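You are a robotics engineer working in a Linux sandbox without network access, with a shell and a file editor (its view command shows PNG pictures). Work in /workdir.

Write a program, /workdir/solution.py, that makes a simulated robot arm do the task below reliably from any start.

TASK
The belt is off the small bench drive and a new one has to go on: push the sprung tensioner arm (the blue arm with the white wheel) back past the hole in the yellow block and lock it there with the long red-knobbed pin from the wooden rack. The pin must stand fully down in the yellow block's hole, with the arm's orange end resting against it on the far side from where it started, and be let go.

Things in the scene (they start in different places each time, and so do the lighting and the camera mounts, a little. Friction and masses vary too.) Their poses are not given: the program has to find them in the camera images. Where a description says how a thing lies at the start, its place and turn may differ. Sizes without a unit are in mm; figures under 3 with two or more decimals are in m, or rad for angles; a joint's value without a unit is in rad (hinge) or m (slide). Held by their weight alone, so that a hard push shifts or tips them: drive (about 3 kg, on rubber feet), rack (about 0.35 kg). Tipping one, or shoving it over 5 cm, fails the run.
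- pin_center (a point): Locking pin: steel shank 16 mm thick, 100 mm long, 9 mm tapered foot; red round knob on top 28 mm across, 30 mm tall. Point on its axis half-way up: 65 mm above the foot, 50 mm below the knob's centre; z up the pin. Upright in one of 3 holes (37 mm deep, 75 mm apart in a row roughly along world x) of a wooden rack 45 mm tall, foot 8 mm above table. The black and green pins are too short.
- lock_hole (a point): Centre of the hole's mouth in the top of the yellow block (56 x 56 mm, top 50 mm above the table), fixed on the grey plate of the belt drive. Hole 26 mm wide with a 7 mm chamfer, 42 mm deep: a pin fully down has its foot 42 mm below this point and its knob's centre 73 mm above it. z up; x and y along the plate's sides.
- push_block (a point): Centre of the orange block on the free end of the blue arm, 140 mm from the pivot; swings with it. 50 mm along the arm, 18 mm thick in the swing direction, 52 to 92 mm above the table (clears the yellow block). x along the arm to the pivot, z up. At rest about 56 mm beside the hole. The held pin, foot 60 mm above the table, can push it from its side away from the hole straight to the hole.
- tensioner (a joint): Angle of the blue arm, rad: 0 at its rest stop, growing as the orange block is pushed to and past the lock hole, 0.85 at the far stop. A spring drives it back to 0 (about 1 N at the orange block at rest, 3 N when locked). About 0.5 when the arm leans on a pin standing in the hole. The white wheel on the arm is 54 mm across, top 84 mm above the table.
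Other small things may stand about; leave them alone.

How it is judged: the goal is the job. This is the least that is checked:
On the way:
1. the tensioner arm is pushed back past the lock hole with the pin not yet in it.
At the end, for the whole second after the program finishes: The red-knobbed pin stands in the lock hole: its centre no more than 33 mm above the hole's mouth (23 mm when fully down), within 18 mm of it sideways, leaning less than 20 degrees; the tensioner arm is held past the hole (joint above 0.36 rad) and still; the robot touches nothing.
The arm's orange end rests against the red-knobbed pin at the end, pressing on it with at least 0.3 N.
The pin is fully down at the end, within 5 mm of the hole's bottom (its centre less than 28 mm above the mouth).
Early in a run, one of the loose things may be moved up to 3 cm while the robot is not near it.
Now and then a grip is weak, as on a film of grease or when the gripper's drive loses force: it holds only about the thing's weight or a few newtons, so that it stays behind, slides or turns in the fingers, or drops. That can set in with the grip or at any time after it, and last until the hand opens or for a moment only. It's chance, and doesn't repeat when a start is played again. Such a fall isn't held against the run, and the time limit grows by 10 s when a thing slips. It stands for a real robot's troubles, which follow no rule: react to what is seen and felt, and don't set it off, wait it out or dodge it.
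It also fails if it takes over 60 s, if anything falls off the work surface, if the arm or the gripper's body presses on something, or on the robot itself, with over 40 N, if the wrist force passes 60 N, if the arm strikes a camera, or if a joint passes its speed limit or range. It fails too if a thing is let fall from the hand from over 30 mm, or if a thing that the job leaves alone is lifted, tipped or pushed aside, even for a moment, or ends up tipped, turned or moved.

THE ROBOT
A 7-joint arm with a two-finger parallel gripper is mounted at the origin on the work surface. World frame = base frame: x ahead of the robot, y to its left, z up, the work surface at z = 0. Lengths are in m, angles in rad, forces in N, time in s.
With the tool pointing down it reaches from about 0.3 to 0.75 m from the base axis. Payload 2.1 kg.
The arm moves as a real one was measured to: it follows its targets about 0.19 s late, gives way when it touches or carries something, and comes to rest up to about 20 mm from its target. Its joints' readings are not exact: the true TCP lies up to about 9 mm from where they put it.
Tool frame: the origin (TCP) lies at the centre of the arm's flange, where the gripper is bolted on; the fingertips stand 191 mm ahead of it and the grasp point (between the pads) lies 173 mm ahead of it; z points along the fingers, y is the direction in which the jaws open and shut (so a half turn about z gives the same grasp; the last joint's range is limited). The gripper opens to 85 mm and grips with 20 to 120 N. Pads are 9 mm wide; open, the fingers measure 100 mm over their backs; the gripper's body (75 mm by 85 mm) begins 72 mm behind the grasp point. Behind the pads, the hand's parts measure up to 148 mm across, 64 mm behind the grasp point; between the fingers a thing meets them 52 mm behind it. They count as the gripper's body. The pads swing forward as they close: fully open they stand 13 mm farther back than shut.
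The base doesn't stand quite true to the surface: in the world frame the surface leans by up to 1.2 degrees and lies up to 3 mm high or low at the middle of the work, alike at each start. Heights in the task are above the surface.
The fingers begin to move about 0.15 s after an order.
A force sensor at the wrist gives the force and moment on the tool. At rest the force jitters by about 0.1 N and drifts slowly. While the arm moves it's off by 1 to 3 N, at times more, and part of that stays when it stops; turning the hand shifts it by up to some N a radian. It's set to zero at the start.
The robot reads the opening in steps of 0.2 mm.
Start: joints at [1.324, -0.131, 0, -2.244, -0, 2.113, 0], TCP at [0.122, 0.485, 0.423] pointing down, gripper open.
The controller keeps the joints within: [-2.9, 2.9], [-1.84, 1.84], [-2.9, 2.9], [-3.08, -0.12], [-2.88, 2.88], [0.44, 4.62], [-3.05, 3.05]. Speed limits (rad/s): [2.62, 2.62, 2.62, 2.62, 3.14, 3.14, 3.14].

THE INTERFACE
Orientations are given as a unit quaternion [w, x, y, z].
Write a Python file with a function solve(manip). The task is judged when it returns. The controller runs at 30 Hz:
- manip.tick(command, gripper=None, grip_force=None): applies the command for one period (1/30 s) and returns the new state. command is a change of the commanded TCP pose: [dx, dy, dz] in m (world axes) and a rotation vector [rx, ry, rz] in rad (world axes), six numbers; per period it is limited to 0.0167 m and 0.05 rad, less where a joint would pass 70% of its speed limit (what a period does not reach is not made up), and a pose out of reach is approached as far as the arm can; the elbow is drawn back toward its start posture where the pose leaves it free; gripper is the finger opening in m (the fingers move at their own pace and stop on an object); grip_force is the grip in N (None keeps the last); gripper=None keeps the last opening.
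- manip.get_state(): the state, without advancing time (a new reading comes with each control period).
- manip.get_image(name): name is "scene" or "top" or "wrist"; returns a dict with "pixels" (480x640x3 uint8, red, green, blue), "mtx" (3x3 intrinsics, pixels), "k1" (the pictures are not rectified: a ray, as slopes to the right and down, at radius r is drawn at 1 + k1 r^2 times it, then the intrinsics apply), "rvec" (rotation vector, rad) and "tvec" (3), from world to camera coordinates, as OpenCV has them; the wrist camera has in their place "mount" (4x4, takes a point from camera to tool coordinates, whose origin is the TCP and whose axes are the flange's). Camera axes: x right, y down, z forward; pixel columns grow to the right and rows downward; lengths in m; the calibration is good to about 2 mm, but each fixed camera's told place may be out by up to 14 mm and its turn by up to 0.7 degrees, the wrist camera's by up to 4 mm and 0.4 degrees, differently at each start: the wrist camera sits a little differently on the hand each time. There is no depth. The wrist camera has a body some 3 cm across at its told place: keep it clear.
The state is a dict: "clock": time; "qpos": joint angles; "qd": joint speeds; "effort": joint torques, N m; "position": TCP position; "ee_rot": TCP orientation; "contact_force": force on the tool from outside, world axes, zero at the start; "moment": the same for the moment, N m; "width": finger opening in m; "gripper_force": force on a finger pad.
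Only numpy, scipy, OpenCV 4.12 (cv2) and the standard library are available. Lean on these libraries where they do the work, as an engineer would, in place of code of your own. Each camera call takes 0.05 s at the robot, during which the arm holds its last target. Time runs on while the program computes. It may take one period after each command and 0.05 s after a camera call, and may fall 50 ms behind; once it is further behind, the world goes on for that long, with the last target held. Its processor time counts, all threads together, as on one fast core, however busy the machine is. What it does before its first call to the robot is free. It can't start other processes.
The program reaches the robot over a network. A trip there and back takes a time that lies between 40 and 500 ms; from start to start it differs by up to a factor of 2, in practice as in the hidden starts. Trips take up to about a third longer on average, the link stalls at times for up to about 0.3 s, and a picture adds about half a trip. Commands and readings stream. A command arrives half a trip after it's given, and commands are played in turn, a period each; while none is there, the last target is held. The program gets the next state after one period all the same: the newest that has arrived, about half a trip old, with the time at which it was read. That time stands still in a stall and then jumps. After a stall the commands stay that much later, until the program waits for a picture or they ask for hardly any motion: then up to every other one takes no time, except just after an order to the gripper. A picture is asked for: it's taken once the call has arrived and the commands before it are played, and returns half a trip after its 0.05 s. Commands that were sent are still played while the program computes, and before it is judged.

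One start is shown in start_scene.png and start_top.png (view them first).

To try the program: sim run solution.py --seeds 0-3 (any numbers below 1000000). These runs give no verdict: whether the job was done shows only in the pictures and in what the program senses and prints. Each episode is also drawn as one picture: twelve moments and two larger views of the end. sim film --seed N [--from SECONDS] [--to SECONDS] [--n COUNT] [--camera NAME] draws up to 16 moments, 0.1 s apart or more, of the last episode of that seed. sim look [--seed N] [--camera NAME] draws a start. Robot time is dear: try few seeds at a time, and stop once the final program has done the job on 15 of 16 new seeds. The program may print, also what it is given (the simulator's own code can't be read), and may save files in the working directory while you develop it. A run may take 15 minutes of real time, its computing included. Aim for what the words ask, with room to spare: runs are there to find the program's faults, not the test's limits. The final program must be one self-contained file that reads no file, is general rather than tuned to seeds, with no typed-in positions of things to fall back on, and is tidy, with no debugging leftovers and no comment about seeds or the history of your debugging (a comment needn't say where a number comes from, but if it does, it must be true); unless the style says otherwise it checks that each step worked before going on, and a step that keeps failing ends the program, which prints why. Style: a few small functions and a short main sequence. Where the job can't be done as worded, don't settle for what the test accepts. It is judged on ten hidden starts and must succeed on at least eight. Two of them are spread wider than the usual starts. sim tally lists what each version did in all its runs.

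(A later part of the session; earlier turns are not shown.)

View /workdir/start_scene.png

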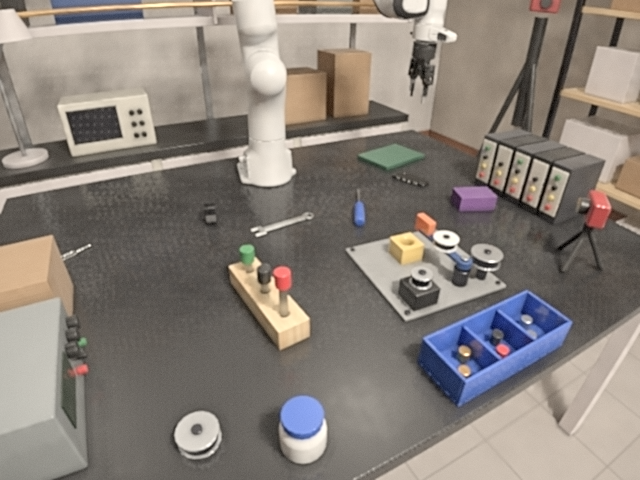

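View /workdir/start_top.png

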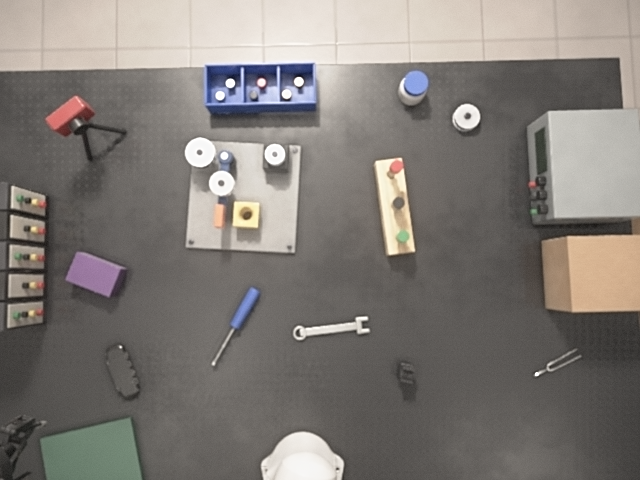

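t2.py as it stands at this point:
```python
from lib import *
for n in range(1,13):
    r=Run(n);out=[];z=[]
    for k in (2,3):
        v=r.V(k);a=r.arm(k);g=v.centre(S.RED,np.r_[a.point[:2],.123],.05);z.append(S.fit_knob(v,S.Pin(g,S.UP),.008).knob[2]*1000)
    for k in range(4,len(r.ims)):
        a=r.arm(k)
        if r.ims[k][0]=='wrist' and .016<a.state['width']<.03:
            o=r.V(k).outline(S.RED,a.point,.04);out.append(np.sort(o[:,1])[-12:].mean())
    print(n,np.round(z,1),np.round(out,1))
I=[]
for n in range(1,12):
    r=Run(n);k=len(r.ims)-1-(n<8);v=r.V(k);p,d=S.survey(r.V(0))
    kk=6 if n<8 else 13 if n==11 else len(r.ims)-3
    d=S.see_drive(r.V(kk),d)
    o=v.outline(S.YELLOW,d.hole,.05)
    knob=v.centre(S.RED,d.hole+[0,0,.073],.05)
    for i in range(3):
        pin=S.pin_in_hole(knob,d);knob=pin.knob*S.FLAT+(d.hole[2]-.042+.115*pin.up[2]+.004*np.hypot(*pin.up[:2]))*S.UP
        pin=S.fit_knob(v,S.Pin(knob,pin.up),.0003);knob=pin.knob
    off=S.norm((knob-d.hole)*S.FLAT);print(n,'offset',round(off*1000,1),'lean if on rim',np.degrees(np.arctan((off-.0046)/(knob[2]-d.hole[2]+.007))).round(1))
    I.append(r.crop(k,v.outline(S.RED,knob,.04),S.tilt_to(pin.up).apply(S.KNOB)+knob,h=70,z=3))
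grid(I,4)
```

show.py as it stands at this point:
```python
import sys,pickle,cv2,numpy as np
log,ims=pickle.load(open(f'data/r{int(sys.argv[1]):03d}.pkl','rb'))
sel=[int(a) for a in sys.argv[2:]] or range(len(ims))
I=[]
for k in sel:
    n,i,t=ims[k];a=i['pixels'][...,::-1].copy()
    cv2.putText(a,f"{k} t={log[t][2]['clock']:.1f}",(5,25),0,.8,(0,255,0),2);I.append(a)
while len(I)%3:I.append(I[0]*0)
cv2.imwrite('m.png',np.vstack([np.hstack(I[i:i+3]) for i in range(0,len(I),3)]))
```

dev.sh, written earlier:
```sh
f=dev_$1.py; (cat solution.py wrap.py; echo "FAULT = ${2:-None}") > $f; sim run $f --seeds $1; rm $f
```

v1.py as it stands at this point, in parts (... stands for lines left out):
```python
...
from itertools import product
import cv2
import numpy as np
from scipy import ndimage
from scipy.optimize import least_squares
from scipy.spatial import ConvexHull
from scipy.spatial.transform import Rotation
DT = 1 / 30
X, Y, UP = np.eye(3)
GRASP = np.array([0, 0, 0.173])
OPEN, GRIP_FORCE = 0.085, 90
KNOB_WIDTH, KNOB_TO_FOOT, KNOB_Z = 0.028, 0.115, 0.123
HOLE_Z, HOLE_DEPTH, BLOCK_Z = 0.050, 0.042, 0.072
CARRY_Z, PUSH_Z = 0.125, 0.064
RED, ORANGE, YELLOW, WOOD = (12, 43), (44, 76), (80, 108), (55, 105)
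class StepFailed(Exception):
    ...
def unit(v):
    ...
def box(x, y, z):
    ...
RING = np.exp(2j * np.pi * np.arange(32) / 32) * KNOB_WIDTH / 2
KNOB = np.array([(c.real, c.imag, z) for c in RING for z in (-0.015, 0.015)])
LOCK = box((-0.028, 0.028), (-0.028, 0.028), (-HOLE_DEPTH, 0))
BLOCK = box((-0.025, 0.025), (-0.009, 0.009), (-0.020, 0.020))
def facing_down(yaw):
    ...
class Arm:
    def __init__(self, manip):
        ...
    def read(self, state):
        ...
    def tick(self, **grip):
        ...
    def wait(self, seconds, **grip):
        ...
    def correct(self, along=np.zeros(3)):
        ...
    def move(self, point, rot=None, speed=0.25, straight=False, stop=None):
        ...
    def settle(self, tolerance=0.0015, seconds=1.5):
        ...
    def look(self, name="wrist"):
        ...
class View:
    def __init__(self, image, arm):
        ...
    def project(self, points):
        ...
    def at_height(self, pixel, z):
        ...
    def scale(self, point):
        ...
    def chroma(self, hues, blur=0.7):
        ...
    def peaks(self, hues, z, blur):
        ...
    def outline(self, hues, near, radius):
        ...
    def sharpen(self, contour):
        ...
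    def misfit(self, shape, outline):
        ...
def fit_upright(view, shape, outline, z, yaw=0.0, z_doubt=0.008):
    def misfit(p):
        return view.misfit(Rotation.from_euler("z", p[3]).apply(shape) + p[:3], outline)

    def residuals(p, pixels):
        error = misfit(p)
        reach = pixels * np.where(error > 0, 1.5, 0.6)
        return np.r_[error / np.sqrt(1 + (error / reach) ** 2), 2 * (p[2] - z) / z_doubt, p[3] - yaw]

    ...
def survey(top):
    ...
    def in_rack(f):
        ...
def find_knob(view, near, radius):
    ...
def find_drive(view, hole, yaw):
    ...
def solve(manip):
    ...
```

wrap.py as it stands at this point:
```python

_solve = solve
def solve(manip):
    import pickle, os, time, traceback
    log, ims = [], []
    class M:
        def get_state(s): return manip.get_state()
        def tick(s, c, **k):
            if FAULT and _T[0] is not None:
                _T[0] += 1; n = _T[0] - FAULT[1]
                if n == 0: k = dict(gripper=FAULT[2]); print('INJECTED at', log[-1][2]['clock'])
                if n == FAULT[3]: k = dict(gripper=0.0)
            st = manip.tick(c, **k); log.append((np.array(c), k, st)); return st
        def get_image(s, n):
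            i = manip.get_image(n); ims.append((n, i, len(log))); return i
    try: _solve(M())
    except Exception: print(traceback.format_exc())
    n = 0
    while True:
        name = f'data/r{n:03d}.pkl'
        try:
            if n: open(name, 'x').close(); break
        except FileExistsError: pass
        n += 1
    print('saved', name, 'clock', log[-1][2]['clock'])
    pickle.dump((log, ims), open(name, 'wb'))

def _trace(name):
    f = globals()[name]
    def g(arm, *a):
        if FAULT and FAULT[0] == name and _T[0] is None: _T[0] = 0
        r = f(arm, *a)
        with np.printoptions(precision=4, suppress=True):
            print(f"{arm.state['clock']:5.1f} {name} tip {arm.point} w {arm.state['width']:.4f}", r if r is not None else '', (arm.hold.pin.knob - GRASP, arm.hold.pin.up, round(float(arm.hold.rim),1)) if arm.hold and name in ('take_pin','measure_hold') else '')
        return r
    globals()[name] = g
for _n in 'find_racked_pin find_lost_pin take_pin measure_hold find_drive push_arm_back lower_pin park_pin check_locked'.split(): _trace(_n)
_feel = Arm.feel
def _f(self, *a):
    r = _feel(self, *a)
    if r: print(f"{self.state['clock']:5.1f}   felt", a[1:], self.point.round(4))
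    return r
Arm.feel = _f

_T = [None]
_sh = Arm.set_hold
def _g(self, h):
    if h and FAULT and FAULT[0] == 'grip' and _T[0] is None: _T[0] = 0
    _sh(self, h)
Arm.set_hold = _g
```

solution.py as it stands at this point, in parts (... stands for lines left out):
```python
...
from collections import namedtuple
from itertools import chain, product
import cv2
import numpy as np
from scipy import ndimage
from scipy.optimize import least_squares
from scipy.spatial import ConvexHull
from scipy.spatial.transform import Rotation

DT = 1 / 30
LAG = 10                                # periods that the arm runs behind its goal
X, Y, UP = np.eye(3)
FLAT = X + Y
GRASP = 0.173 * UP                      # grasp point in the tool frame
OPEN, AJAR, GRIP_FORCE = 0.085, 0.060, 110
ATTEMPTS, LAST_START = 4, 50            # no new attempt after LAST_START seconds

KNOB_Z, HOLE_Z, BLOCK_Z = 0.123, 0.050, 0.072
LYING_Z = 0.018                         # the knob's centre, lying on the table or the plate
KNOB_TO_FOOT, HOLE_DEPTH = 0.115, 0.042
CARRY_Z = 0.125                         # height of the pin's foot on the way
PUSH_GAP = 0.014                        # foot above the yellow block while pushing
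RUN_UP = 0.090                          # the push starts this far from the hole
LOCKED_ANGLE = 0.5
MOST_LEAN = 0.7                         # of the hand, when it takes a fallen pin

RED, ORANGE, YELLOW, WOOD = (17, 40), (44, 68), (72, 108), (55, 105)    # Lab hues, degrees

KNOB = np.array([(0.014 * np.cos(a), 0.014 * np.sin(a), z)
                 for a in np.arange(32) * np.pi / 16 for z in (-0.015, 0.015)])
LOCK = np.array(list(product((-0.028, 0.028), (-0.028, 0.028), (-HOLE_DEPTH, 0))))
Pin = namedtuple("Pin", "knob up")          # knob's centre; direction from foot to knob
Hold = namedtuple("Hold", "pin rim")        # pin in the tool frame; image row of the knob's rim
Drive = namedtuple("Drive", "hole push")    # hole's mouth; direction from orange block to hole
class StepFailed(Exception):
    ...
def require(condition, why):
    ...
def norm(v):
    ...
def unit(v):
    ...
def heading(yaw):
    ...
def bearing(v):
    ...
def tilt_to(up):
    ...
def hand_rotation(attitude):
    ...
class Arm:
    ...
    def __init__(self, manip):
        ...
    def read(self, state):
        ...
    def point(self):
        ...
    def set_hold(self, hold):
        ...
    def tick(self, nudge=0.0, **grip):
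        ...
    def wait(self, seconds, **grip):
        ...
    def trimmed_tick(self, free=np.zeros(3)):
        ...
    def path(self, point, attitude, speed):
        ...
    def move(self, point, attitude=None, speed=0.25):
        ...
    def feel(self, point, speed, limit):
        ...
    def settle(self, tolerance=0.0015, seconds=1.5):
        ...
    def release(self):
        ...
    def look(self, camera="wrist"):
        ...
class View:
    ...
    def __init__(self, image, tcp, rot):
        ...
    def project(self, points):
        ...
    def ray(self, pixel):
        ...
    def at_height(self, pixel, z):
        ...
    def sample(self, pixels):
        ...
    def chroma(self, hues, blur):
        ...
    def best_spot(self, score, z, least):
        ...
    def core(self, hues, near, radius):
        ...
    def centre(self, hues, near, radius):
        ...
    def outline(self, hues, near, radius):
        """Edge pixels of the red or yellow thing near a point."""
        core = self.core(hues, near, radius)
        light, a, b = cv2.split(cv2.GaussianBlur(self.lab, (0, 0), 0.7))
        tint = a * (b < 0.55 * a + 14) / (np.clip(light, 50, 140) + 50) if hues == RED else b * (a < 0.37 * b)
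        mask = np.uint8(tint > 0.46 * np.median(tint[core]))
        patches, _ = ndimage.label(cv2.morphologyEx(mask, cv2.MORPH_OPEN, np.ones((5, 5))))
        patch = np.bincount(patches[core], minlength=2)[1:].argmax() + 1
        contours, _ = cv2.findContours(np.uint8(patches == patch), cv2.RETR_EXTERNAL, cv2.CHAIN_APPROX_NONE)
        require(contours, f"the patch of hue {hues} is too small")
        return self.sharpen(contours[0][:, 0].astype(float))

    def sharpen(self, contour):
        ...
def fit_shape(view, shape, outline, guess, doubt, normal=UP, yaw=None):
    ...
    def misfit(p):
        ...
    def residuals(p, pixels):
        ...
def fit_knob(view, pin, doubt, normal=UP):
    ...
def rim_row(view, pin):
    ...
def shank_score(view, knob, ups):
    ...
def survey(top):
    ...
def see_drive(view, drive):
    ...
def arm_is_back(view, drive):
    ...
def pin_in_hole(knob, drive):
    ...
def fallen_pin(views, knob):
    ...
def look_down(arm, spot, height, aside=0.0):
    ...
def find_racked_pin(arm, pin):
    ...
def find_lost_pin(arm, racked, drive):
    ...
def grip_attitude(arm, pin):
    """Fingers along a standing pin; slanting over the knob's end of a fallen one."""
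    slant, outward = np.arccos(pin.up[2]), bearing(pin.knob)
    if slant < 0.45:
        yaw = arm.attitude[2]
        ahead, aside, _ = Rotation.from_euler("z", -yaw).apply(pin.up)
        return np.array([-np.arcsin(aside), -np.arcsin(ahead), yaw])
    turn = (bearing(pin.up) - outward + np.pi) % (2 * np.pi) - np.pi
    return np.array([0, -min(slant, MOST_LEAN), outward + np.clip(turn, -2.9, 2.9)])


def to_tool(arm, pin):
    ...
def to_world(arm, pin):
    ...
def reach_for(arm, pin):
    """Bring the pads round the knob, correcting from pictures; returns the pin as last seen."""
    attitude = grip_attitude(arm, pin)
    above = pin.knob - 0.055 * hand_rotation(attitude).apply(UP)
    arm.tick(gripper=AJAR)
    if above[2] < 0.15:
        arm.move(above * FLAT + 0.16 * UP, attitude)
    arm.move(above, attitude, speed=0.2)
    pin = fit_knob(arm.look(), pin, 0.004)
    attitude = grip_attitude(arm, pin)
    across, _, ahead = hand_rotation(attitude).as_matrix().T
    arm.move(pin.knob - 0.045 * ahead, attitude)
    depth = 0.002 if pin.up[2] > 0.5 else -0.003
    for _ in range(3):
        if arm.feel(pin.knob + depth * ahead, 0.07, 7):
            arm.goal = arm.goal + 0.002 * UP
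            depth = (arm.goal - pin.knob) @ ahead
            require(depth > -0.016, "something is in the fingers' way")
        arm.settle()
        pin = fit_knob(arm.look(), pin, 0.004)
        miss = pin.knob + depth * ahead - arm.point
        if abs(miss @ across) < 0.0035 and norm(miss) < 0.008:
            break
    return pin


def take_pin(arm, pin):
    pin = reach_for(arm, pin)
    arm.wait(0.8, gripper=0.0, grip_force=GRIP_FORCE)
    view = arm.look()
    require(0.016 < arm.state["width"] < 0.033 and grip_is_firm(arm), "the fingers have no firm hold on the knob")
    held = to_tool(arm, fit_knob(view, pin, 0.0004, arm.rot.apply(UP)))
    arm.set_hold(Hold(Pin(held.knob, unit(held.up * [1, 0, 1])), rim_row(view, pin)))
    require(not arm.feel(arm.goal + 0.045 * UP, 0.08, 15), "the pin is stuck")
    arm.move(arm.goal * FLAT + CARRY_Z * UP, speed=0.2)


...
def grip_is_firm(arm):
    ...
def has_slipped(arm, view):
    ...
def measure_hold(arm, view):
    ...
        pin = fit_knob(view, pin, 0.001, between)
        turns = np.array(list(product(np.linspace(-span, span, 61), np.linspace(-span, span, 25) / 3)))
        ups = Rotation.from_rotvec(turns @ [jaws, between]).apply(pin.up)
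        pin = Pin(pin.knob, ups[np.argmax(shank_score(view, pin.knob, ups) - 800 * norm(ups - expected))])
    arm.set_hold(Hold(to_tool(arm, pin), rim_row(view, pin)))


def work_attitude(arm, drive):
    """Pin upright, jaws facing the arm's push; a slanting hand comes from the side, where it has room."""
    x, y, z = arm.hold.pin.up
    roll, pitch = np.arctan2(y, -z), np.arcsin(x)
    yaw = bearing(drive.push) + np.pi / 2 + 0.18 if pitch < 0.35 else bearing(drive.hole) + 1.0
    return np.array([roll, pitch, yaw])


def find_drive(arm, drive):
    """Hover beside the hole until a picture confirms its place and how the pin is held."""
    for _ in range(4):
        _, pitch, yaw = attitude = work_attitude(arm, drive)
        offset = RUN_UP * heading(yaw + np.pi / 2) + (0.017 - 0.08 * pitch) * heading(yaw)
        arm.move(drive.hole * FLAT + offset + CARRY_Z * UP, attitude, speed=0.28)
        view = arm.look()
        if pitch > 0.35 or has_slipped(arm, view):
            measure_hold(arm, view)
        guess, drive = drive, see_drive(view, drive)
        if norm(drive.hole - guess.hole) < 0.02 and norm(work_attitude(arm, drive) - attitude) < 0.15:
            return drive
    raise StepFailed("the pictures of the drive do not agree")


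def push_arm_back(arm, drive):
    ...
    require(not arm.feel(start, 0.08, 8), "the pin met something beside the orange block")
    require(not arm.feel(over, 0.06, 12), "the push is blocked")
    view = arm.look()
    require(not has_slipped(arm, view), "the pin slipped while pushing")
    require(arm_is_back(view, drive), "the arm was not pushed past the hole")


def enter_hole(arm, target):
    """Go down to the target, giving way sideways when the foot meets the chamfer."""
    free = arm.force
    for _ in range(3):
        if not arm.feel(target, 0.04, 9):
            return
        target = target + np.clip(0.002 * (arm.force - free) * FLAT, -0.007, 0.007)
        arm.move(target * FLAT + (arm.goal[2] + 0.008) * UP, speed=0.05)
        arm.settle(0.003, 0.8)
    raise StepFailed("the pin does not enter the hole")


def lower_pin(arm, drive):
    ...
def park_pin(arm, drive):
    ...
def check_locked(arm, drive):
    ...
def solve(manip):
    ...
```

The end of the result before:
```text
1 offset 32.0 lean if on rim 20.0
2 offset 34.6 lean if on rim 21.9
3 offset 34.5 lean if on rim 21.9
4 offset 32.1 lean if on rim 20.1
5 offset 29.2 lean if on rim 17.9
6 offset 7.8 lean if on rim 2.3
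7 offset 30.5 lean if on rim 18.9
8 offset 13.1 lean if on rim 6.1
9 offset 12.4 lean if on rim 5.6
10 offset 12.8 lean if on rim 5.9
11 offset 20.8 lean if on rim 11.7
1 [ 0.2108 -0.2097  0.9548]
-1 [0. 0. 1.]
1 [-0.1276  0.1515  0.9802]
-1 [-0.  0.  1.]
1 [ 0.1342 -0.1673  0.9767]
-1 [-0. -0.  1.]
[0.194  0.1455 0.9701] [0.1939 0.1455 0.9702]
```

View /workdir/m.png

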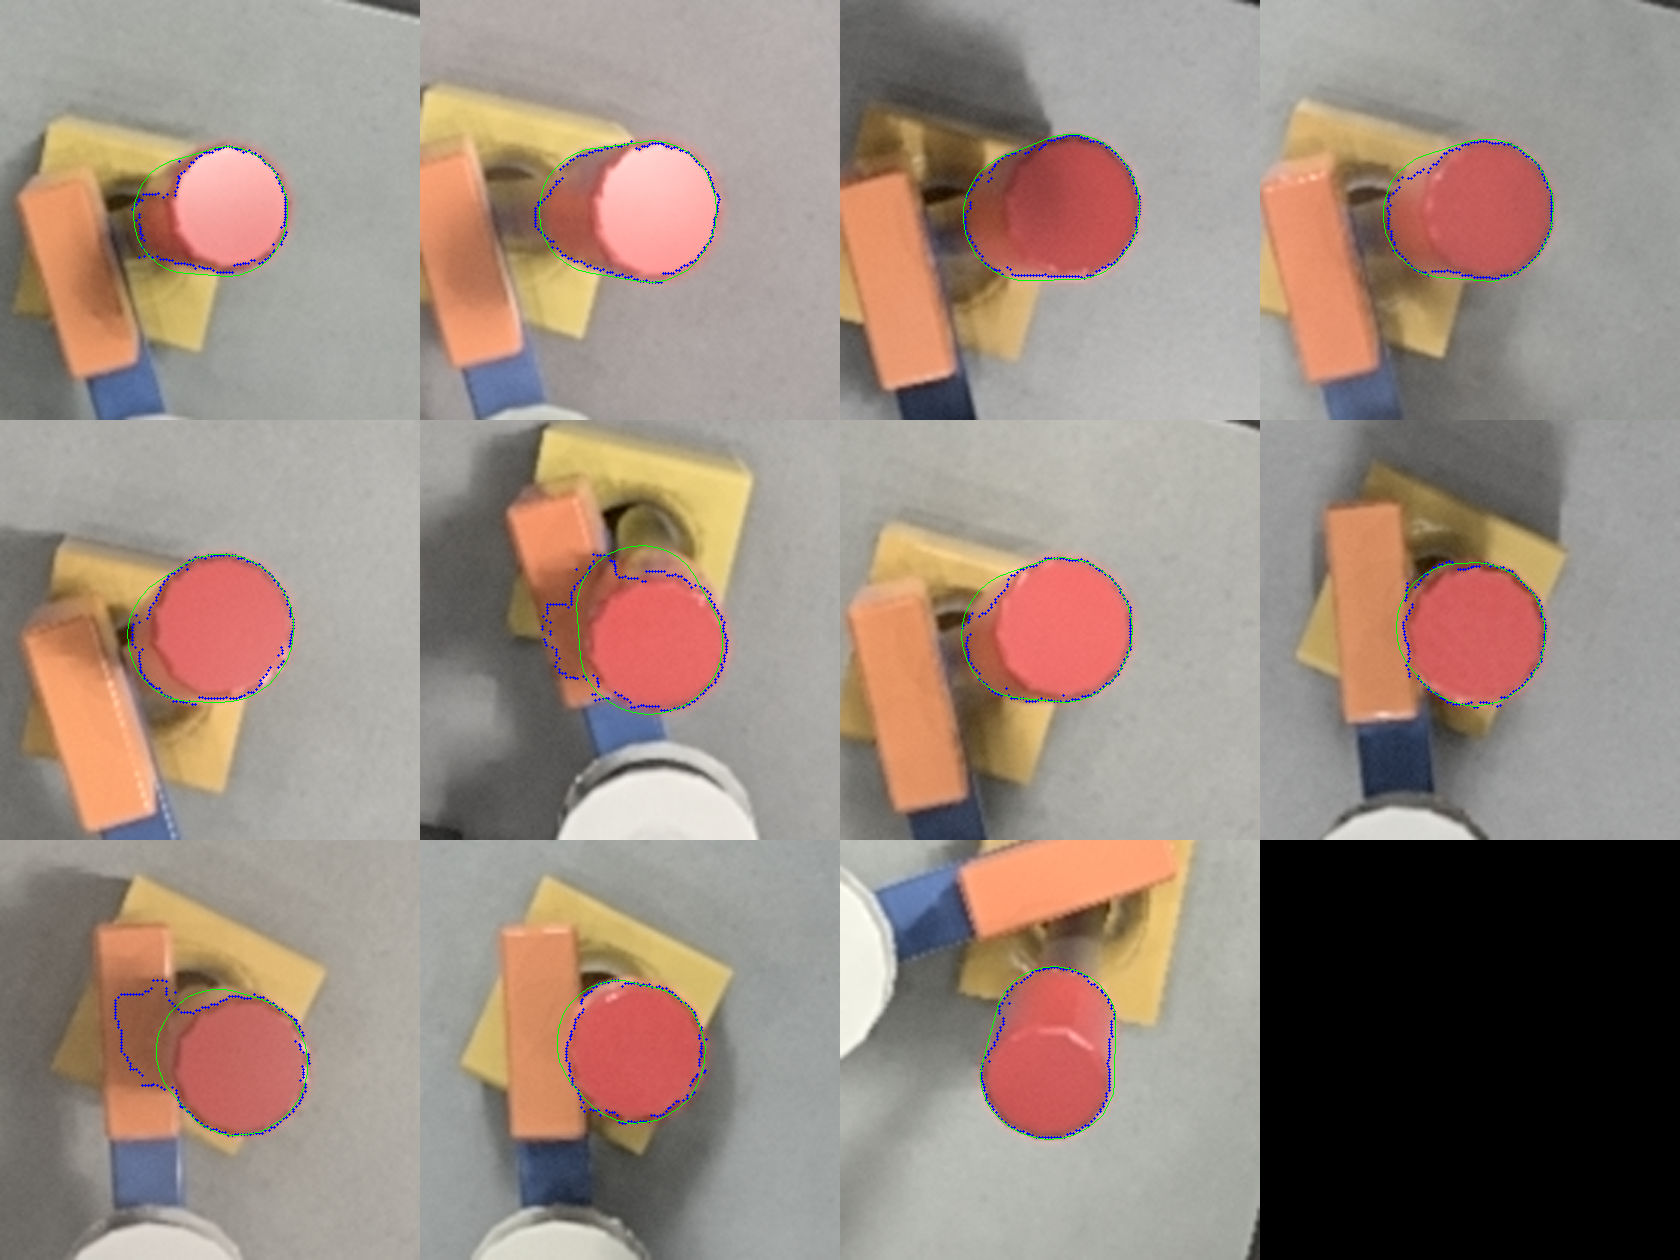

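```bash
cd /workdir; python3 - <<'E'
s=open('solution.py').read()
def rep(a,b):
    global s
    assert a in s,a
    s=s.replace(a,b)
rep("b < 0.55 * a + 14","b < 0.62 * a + 10")
rep("ATTEMPTS, LAST_START = 4, 50 ","ATTEMPTS, LAST_START = 5, 45 ")
rep("LOCKED_ANGLE = 0.5\n","""ARM_SWING = 0.3                         # from the push's direction to that of the locked arm's force
PIN_LEAN = 0.04                         # toward the arm, so that the foot meets the wall first
""")
a=s.index('def work_attitude');b=s.index('def find_drive')
s=s[:a]+'''def work_attitude(arm, drive):
    """Pin all but upright, jaws facing the arm; a slanting hand comes from the side, where it has room."""
    x, y, z = arm.hold.pin.up
    yaw = bearing(drive.push) + np.pi / 2 + ARM_SWING / 2 if x < 0.35 else bearing(drive.hole) + 1.0
    ahead, aside, _ = Rotation.from_euler("z", -yaw).apply(PIN_LEAN * drive.push)
    return np.array([-np.arctan2(y, -z) - aside, np.arcsin(x) - ahead, yaw])


'''+s[b:]
rep('''def take_pin(arm, pin):
''','''def take_pin(arm, pin):
    """Grip the knob; returns the picture of it in the fingers."""
''')
rep('''    require(not arm.feel(arm.goal + 0.045 * UP, 0.08, 15), "the pin is stuck")
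    arm.move(arm.goal * FLAT + CARRY_Z * UP, speed=0.2)
''','''    return view


def lift_pin(arm):
    require(not arm.feel(arm.goal + 0.045 * UP, 0.08, 15), "the pin is stuck")
    arm.move(arm.goal * FLAT + CARRY_Z * UP, speed=0.2)
''')
a=s.index('def enter_hole')
s=s[:a]+'''def enter_hole(arm, drive):
    """Lower the foot well into the hole, giving way sideways if it meets the chamfer."""
    arm.feel(drive.hole + 0.002 * UP, 0.05, 8)
    arm.settle(0.002)
    target, free = drive.hole - ENTRY * UP, arm.force
    for _ in range(3):
        if not arm.feel(target, 0.04, 9):
            return
        target = target + np.clip(0.002 * (arm.force - free) * FLAT, -0.007, 0.007)
        arm.move(target * FLAT + (arm.goal[2] + 0.008) * UP, speed=0.05)
        arm.settle(0.003, 0.8)
    raise StepFailed("the pin does not enter the hole")


def right_pin(arm, drive):
    """Bring a pin that was gripped in the hole upright and off the bottom."""
    arm.move(drive.hole - ENTRY * UP, work_attitude(arm, drive) * [1, 1, 0] + arm.attitude * UP, speed=0.03)
    arm.settle(0.003, 0.8)


def seat_pin(arm, drive):
    """Press the pin home along the wall that the arm pushes it to, and let go.

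    Let go in the middle of the wide hole, it would be knocked askew by the arm.
    """
    wall = Rotation.from_euler("z", ARM_SWING).apply(-drive.push)
    arm.feel(arm.goal + 0.022 * wall, 0.018, 3)
    arm.feel(arm.goal - 0.034 * UP, 0.025, 7)
    require(arm.point[2] < drive.hole[2] - HOLE_DEPTH + 0.012, "the pin stopped short of the hole's bottom")
    arm.release()
    arm.move(arm.goal + 0.07 * UP, speed=0.12)


def park_pin(arm, drive):
    """Let the arm swing back and stand the pin in the hole, to be gripped anew."""
    if arm.goal[2] < drive.hole[2] + 0.055 and norm((arm.goal - drive.hole) * FLAT) < 0.11:
        arm.move(arm.goal * FLAT + (drive.hole[2] + PUSH_GAP + 0.005) * UP, speed=0.1)
        arm.feel(arm.goal * UP + (drive.hole - RUN_UP * drive.push) * FLAT, 0.12, 12)
    arm.move(arm.goal * FLAT + CARRY_Z * UP)
    drive = find_drive(arm, drive)
    arm.move(drive.hole * FLAT + CARRY_Z * UP, work_attitude(arm, drive))
    enter_hole(arm, drive)
    seat_pin(arm, drive)
    return drive


def check_locked(arm, drive):
    view = look_down(arm, drive.hole, KNOB_Z + 0.09)
    pin = pin_in_hole(view.centre(RED, drive.hole + (KNOB_Z - HOLE_Z) * UP, 0.06), drive)
    require(pin and fit_knob(view, pin, 0.008).knob[2] < pin.knob[2] + 0.018, "the pin is not standing in the hole")
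    require(norm((pin.knob - drive.hole) * FLAT) < 0.027, "the pin leans too far")
    require(arm_is_back(view, drive), "the arm is not held past the hole")


def solve(manip):
    arm = Arm(manip)
    try:
        racked, drive = survey(arm.look("top"))
        racked = find_racked_pin(arm, racked)
    except StepFailed as why:
        print(f"Giving up: {why}.")
        return
    for attempt in range(ATTEMPTS):
        try:
            if arm.hold:
                drive = park_pin(arm, drive)
            pin = find_lost_pin(arm, racked, drive) if attempt else racked
            view = take_pin(arm, pin)
            if pin_in_hole(pin.knob, drive) and arm_is_back(view, drive):
                right_pin(arm, drive)
            else:
                lift_pin(arm)
                drive = find_drive(arm, drive)
                push_arm_back(arm, drive)
                enter_hole(arm, drive)
            seat_pin(arm, drive)
            check_locked(arm, drive)
            print("The tensioner is locked.")
            return
        except StepFailed as why:
            print(f"Attempt {attempt + 1} failed at {arm.state['clock']:.1f} s: {why}.")
        if arm.state["clock"] > LAST_START:
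            break
    print("Giving up: no attempts or time left.")
'''
rep("RUN_UP = 0.090 ","ENTRY = 0.026                           # the foot's depth in the hole while it seeks the wall\nRUN_UP = 0.090 ")
open('solution.py','w').write(s)
w=open('wrap.py').read()
w=w.replace("lower_pin","enter_hole seat_pin right_pin").replace("r if r is not None else ''","r if r is not None and name != 'take_pin' else ''")
w=w.replace("            if FAULT and _T[0] is not None:","            if log and log[-1][2]['clock'] > (58.3 if FAULT else 68): raise RuntimeError('dev timeout')\n            if FAULT and _T[0] is not None:")
w+='''
_ld = look_down
_cl = check_locked
def check_locked(arm, drive):
    global look_down
    def spy(*a):
        v = _ld(*a)
        try:
            pin = pin_in_hole(v.centre(RED, drive.hole + .073 * UP, .06), drive); k = fit_knob(v, pin, .008).knob
            print('FINAL knob offset mm', round(norm((pin.knob - drive.hole) * FLAT) * 1e3, 1), 'dz', round((k[2] - pin.knob[2]) * 1e3, 1))
        except Exception as e: print('FINAL ?', e)
        return v
    look_down = spy
    try: _cl(arm, drive)
    finally: look_down = _ld
'''
open('wrap.py','w').write(w)
E
python3 t2.py
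bash dev.sh 10 "('find_drive',25,0.05,14)" > o1 & bash dev.sh 13 "('seat_pin',1,0.06,75)" > o2 & bash dev.sh 12 "('grip',1,0.04,40)" > o3; wait; cat o1 o2 o3
```

```text
1 [119.1 119.9] [351.3 349.2 349.7 350.7 350.5 351.8]
2 [120.7 119.8] [345.2 345.  344.9 345.1 344.7 345.1]
3 [119.3 124. ] [352.6 352.5 352.4 352.6 351.5 352.8]
4 [119.9 120.3] [333.1 332.9 332.8 332.9 332.9 333.9]
5 [118.8 121. ] [348.  348.8 347.5 347.9 347.8 348.6]
6 [119.1 120.6] [344.4 344.3 344.5 344.3 344.1 346.8]
7 [123.4 127.6] [351.9 351.9 351.6 351.8 351.9 352.9]
8 [120.1 119.7] [347.  346.3 346.6]
9 [122.  123.7] [348.9 349.  349.1 350.6]
10 [120.9 124.6] [354.9 355.1 355.8 355.4]
11 [116.9 120.5] [349.6 349.4 349.7 334.3 337.9 338.5]
12 [121.4 125.4] [360.5 348.1 333.8 344.5 345.4 344.7]
1 offset 32.0 lean if on rim 20.0
2 offset 34.6 lean if on rim 21.9
3 offset 34.5 lean if on rim 21.9
4 offset 32.1 lean if on rim 20.1
5 offset 29.3 lean if on rim 18.0
6 offset 8.4 lean if on rim 2.8
7 offset 30.5 lean if on rim 18.9
8 offset 13.2 lean if on rim 6.2
9 offset 12.9 lean if on rim 6.0
10 offset 12.8 lean if on rim 5.9
11 offset 20.8 lean if on rim 11.7
seed 10: ran (56.23 s, 0.15 s of it while the program computed)
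  peaks (forces smoothed over 0.04 s; joint_speed as a share of its limit): {'wrist_N': 21.18, 'joint_speed': 0.43}
  printed:
      5.1 find_racked_pin tip [ 0.5571 -0.3202  0.213 ] w 0.0855 Pin(knob=array([ 0.5156, -0.3348,  0.123 ]), up=array([0., 0., 1.])) 
     11.8 take_pin tip [ 0.518  -0.3344  0.0035] w 0.0242  (array([ 0.0004,  0.0036, -0.0017]), array([ 0.0018, -0.    , -1.    ]), 348.7)
    INJECTED at 14.3833
    Attempt 1 failed at 15.6 s: the pin has left the fingers.
     20.4 find_lost_pin tip [ 0.5992 -0.0558  0.238 ] w 0.0850 Pin(knob=array([0.5342, 0.0074, 0.018 ]), up=array([-0.1298,  0.986 ,  0.1045])) 
     24.7   felt (0.07, 7) [0.5331 0.0416 0.0575]
    Attempt 2 failed at 24.7 s: something is in the fingers' way.
     30.5 find_lost_pin tip [ 0.5876 -0.0612  0.2381] w 0.0850 Pin(knob=array([0.5343, 0.0101, 0.018 ]), up=array([-0.1298,  0.986 ,  0.1045])) 
     34.9   felt (0.07, 7) [0.5324 0.0434 0.0595]
    Attempt 3 failed at 34.9 s: something is in the fingers' way.
     40.6 find_lost_pin tip [ 0.5911 -0.0582  0.2364] w 0.0850 Pin(knob=array([0.5343, 0.0101, 0.018 ]), up=array([-0.1298,  0.986 ,  0.1045])) 
     44.8   felt (0.07, 7) [0.5352 0.0456 0.0615]
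    Attempt 4 failed at 44.8 s: something is in the fingers' way.
     50.6 find_lost_pin tip [ 0.5928 -0.055   0.2346] w 0.0850 Pin(knob=array([0.5343, 0.0104, 0.018 ]), up=array([-0.1298,  0.986 ,  0.1045])) 
     54.8   felt (0.07, 7) [0.5361 0.0487 0.0639]
    Attempt 5 failed at 54.8 s: something is in the fingers' way.
    Giving up: no attempts or time left.
    saved data/r015.pkl clock 54.8167
seed 10 drawn, picture: /workdir/pics/film_17_10.png
1 run
seed 13: ran (29.74 s, 0.22 s of it while the program computed)
  peaks (forces smoothed over 0.04 s; joint_speed as a share of its limit): {'wrist_N': 4.33, 'joint_speed': 0.36}
  printed:
      3.8 find_racked_pin tip [ 0.525  -0.2153  0.2177] w 0.0855 Pin(knob=array([ 0.4728, -0.2304,  0.123 ]), up=array([0., 0., 1.])) 
      8.8 take_pin tip [ 0.4752 -0.2267  0.007 ] w 0.0249  (array([ 0.0003, -0.0011, -0.0046]), array([-0.0006, -0.    , -1.    ]), 353.0)
     15.2 find_drive tip [0.5371 0.2243 0.1169] w 0.0249 Drive(hole=array([0.5343, 0.1384, 0.0509]), push=array([ 0.0766, -0.9971, -0.    ])) 
     19.2 push_arm_back tip [0.5325 0.1528 0.0652] w 0.0249  
     22.8 enter_hole tip [0.535  0.1407 0.0299] w 0.0249  
    INJECTED at 22.7833
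     23.3   felt (0.018, 3) [0.5345 0.1404 0.0246]
     26.7 seat_pin tip [0.5378 0.1353 0.1148] w 0.0850  
    FINAL knob offset mm 14.7 dz 0.1
     28.3 check_locked tip [0.5777 0.1499 0.2091] w 0.0850  
    The tensioner is locked.
    saved data/r013.pkl clock 28.3
seed 13 drawn, picture: /workdir/pics/film_15_13.png
1 run
seed 12: ran (42.1 s, 0.17 s of it while the program computed)
  peaks (forces smoothed over 0.04 s; joint_speed as a share of its limit): {'wrist_N': 11.61, 'joint_speed': 0.38}
  printed:
      4.9 find_racked_pin tip [ 0.6528 -0.2374  0.2131] w 0.0855 Pin(knob=array([ 0.6103, -0.2555,  0.123 ]), up=array([0., 0., 1.])) 
     10.4 take_pin tip [ 0.6115 -0.2534  0.0102] w 0.0254  (array([ 0.001 ,  0.0016, -0.0066]), array([-0.0001, -0.    , -1.    ]), 357.3)
    INJECTED at 10.4083
    Attempt 1 failed at 12.2 s: the pin has left the fingers.
     16.7 find_lost_pin tip [ 0.6574 -0.3322  0.2395] w 0.0850 Pin(knob=array([ 0.6047, -0.2558,  0.123 ]), up=array([0., 0., 1.])) 
     22.1 take_pin tip [ 0.6112 -0.2533  0.0105] w 0.0248  (array([-0.0021,  0.0014, -0.0058]), array([-0.0005, -0.    , -1.    ]), 349.5)
     27.3 find_drive tip [0.416  0.3671 0.122 ] w 0.0248 Drive(hole=array([0.423 , 0.2782, 0.0496]), push=array([ 0.0301, -0.9995, -0.    ])) 
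     31.4 push_arm_back tip [0.4208 0.2891 0.0638] w 0.0248  
     34.9 enter_hole tip [0.4216 0.2809 0.0259] w 0.0248  
     36.1   felt (0.018, 3) [0.4212 0.286  0.0224]
     37.3   felt (0.025, 7) [0.4224 0.2846 0.01  ]
     39.2 seat_pin tip [0.4275 0.2805 0.1328] w 0.0850  
    FINAL knob offset mm 12.7 dz 6.6
     40.6 check_locked tip [0.4683 0.2822 0.2081] w 0.0850  
    The tensioner is locked.
    saved data/r014.pkl clock 40.6417
seed 12 drawn, picture: /workdir/pics/film_16_12.png
1 run
```

```bash
cd /workdir; python3 show.py 15 7 8 9; cp m.png m1.png; sim film --seed 10 --from 23.5 --to 25.5 --n 4 --camera scene
```

View /workdir/m1.png

View /workdir/pics/film_17_10.png

```text
picture: /workdir/pics/part_1_10.png
```

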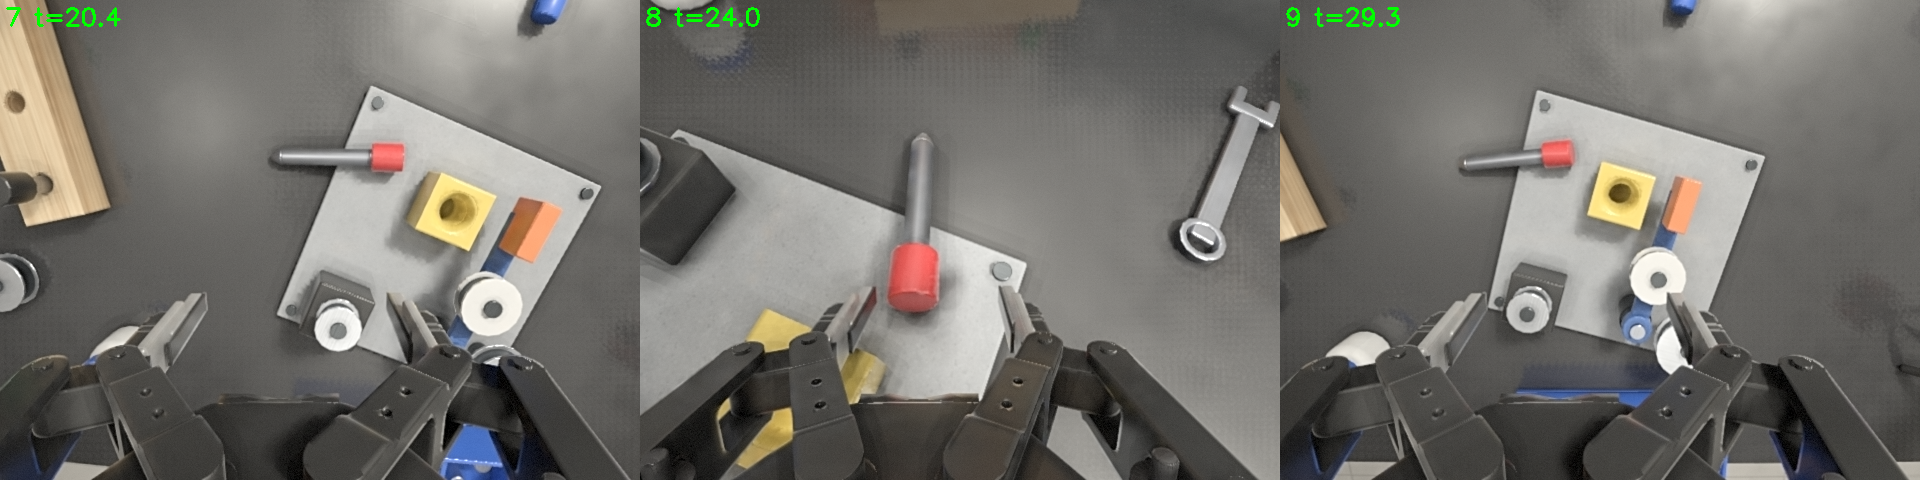

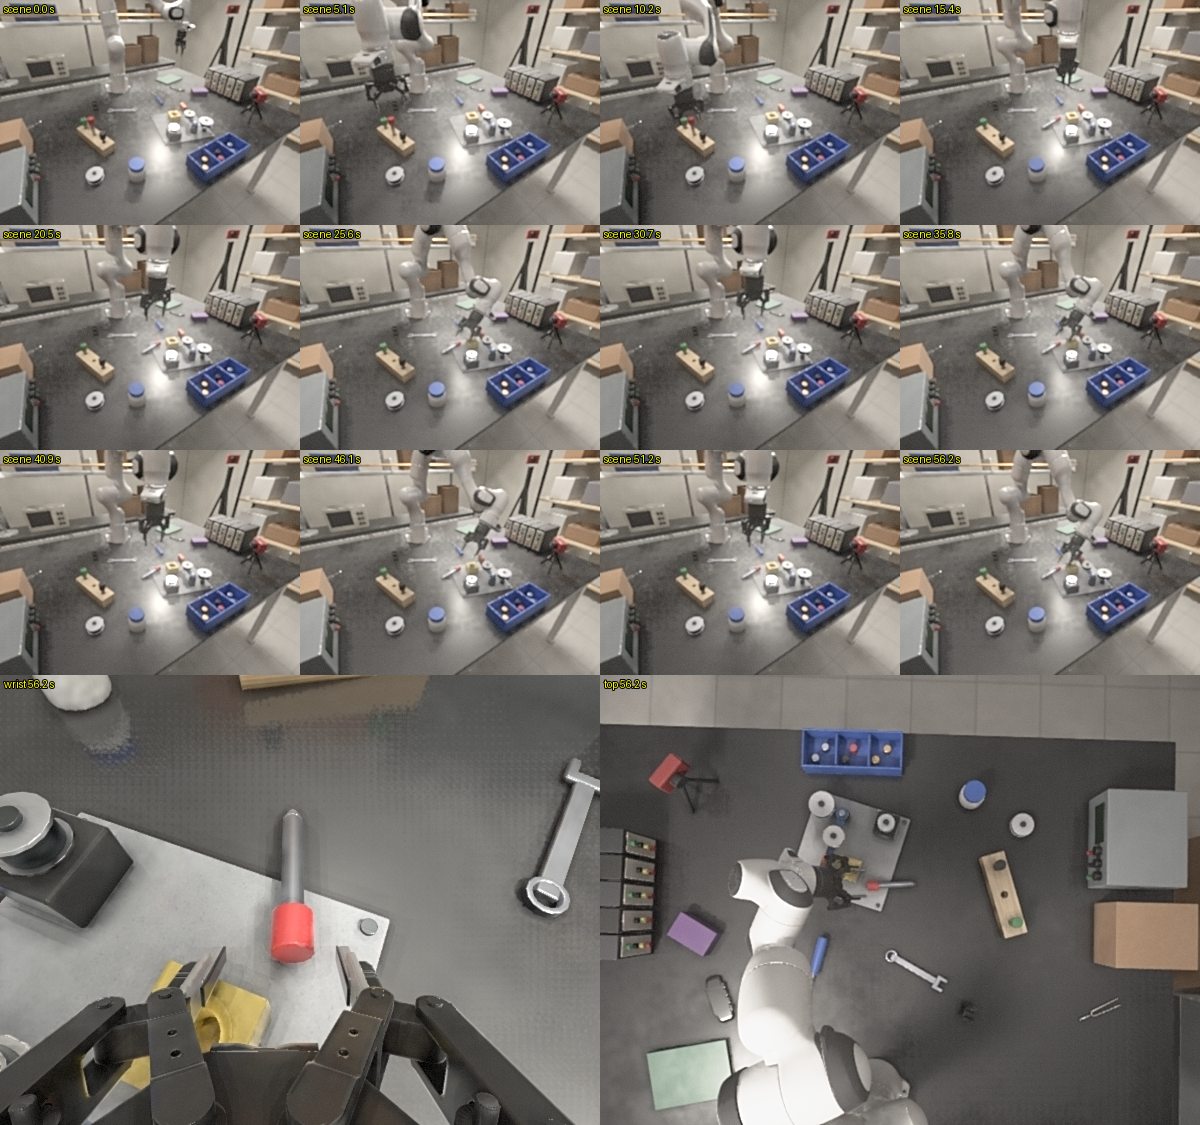

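```bash
cd /workdir; python3 - <<'E'
s=open('solution.py').read()
def rep(a,b):
    global s
    assert a in s,a
    s=s.replace(a,b)
rep("MOST_LEAN = 0.7                         # of the hand, when it takes a fallen pin","SLANT = 0.45                            # the most the hand leans to take a pin")
rep("if slant < 0.45:","if slant < SLANT:")
rep("-min(slant, MOST_LEAN)","-SLANT")
rep("ATTEMPTS, LAST_START = 5,","ATTEMPTS, LAST_START = 4,")
rep('''        arm.move(above * FLAT + 0.16 * UP, attitude)
    arm.move(above, attitude, speed=0.2)
''','''        arm.move(above * FLAT + 0.15 * UP, attitude)
        require(not arm.feel(above, 0.1, 8), "something is in the hand's way")
    else:
        arm.move(above, attitude, speed=0.2)
''')
rep("        offset = RUN_UP * heading(yaw + np.pi / 2) + (0.017 - 0.08 * pitch) * heading(yaw)\n",
"""        aside = RUN_UP if pitch < 0.35 else -0.065
        offset = aside * heading(yaw + np.pi / 2) + (0.017 - 0.12 * pitch * abs(pitch)) * heading(yaw)
""")
open('solution.py','w').write(s)
w=open('wrap.py').read()
w+='''
_sp = seat_pin
_once = [0]
def seat_pin(arm, drive):
    if FAULT and FAULT[0] == 'noseat' and not _once[0]:
        _once[0] = 1
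        arm.feel(arm.goal - 0.034 * UP + .003 * drive.push, 0.025, 7); arm.release(); arm.move(arm.goal + 0.07 * UP, speed=0.12)
    else: _sp(arm, drive)
'''
open('wrap.py','w').write(w)
E
bash dev.sh 10 "('find_drive',25,0.05,14)" > o1 & bash dev.sh 14 "('noseat',1,0.06,75)" > o2 & bash dev.sh 15 "('push_arm_back',100,0.030,4)" > o3; wait; cat o1 o2 o3
```

```text
seed 10: ran (47.13 s, 0.11 s of it while the program computed)
  peaks (forces smoothed over 0.04 s; joint_speed as a share of its limit): {'wrist_N': 9.81, 'joint_speed': 0.43}
  printed:
      5.1 find_racked_pin tip [ 0.5571 -0.3203  0.2131] w 0.0855 Pin(knob=array([ 0.5156, -0.3349,  0.123 ]), up=array([0., 0., 1.])) 
     11.6 take_pin tip [ 0.5178 -0.3347  0.0037] w 0.0242  (array([ 0.0002,  0.0037, -0.0019]), array([ 0.0021, -0.    , -1.    ]), 348.9)
    INJECTED at 14.1833
    Attempt 1 failed at 15.3 s: the pin has left the fingers.
     19.8 find_lost_pin tip [ 0.6031 -0.0554  0.2384] w 0.0850 Pin(knob=array([0.5391, 0.0112, 0.018 ]), up=array([-0.0867,  0.9907,  0.1045])) 
     24.4   felt (0.07, 7) [0.5399 0.0387 0.0525]
    Attempt 2 failed at 24.4 s: something is in the fingers' way.
     30.4 find_lost_pin tip [ 0.5929 -0.059   0.2396] w 0.0850 Pin(knob=array([0.539 , 0.0085, 0.018 ]), up=array([-0.1734,  0.9835,  0.0523])) 
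     35.3   felt (0.07, 7) [0.5425 0.0401 0.0561]
    Attempt 3 failed at 35.3 s: something is in the fingers' way.
     41.0 find_lost_pin tip [ 0.5913 -0.0579  0.2379] w 0.0850 Pin(knob=array([0.539 , 0.0086, 0.018 ]), up=array([-0.1736,  0.9848,  0.    ])) 
     45.7   felt (0.07, 7) [0.5439 0.0402 0.057 ]
    Attempt 4 failed at 45.7 s: something is in the fingers' way.
    Giving up: no attempts or time left.
    saved data/r017.pkl clock 45.725
seed 10 drawn, picture: /workdir/pics/film_18_10.png
1 run
seed 14: ran (46.93 s, 0.3 s of it while the program computed)
  peaks (forces smoothed over 0.04 s; joint_speed as a share of its limit): {'wrist_N': 13.34, 'joint_speed': 0.45}
  printed:
      5.0 find_racked_pin tip [ 0.6163 -0.3163  0.2126] w 0.0855 Pin(knob=array([ 0.575 , -0.3324,  0.123 ]), up=array([0., 0., 1.])) 
     10.9 take_pin tip [ 0.5763 -0.3302  0.01  ] w 0.0249  (array([ 0.0012, -0.0004, -0.0045]), array([ 0.0028, -0.    , -1.    ]), 353.8)
     15.1 measure_hold tip [0.5254 0.0615 0.119 ] w 0.0213  (array([-0.0042, -0.0002, -0.0027]), array([-0.0505,  0.0083, -0.9987]), 339.1)
     16.7 find_drive tip [0.5159 0.0311 0.1174] w 0.0213 Drive(hole=array([ 0.5584, -0.0467,  0.0502]), push=array([ 0.5274, -0.8496, -0.    ])) 
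     20.8 push_arm_back tip [ 0.5557 -0.0403  0.0631] w 0.0213  
     23.6 enter_hole tip [ 0.5563 -0.046   0.0272] w 0.0213  
     24.8   felt (0.025, 7) [ 0.5571 -0.0448  0.0099]
    FINAL knob offset mm 36.1 dz 0.3
    Attempt 1 failed at 28.0 s: the pin leans too far.
     31.8 find_lost_pin tip [0.5278 0.0424 0.244 ] w 0.0850 Pin(knob=array([ 0.5287, -0.0294,  0.1163]), up=array([-0.2934,  0.1715,  0.9405])) 
     37.6 take_pin tip [ 0.5671 -0.046   0.0136] w 0.0251  (array([ 0.0024,  0.0007, -0.0046]), array([ 0.0011,  0.    , -1.    ]), 358.7)
     39.1 right_pin tip [ 0.5563 -0.0457  0.0215] w 0.0251  
     40.6   felt (0.018, 3) [ 0.5541 -0.04    0.0227]
     42.0   felt (0.025, 7) [ 0.5521 -0.0422  0.01  ]
     43.8 seat_pin tip [ 0.5625 -0.0498  0.1579] w 0.0850  
    FINAL knob offset mm 13.2 dz 2.8
     45.4 check_locked tip [ 0.5969 -0.0179  0.2185] w 0.0850  
    The tensioner is locked.
    saved data/r018.pkl clock 45.4417
seed 14 drawn, picture: /workdir/pics/film_20_14.png
1 run
seed 15: ran (31.72 s, 0.12 s of it while the program computed)
  peaks (forces smoothed over 0.04 s; joint_speed as a share of its limit): {'wrist_N': 7.91, 'joint_speed': 0.47}
  printed:
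      4.8 find_racked_pin tip [ 0.5338 -0.4144  0.2124] w 0.0855 Pin(knob=array([ 0.4909, -0.4348,  0.123 ]), up=array([0., 0., 1.])) 
     10.8 take_pin tip [ 0.4929 -0.4386  0.0081] w 0.0248  (array([-0.0005,  0.0044, -0.0028]), array([ 0.0092,  0.    , -1.    ]), 348.2)
     17.4 find_drive tip [0.5205 0.2041 0.1206] w 0.0248 Drive(hole=array([0.53  , 0.1119, 0.0509]), push=array([-0.0922, -0.9957, -0.    ])) 
    INJECTED at 20.7083
     21.6 push_arm_back tip [0.5313 0.1214 0.0652] w 0.0249  
     25.0 enter_hole tip [0.5295 0.1108 0.0251] w 0.0249  
     26.1   felt (0.018, 3) [0.5284 0.1141 0.0243]
     27.1   felt (0.025, 7) [0.5297 0.113  0.0111]
     29.0 seat_pin tip [0.541  0.1133 0.1505] w 0.0850  
    FINAL knob offset mm 21.1 dz -1.8
     30.3 check_locked tip [0.581  0.1153 0.2094] w 0.0850  
    The tensioner is locked.
    saved data/r016.pkl clock 30.3167
seed 15 drawn, picture: /workdir/pics/film_19_15.png
1 run
```

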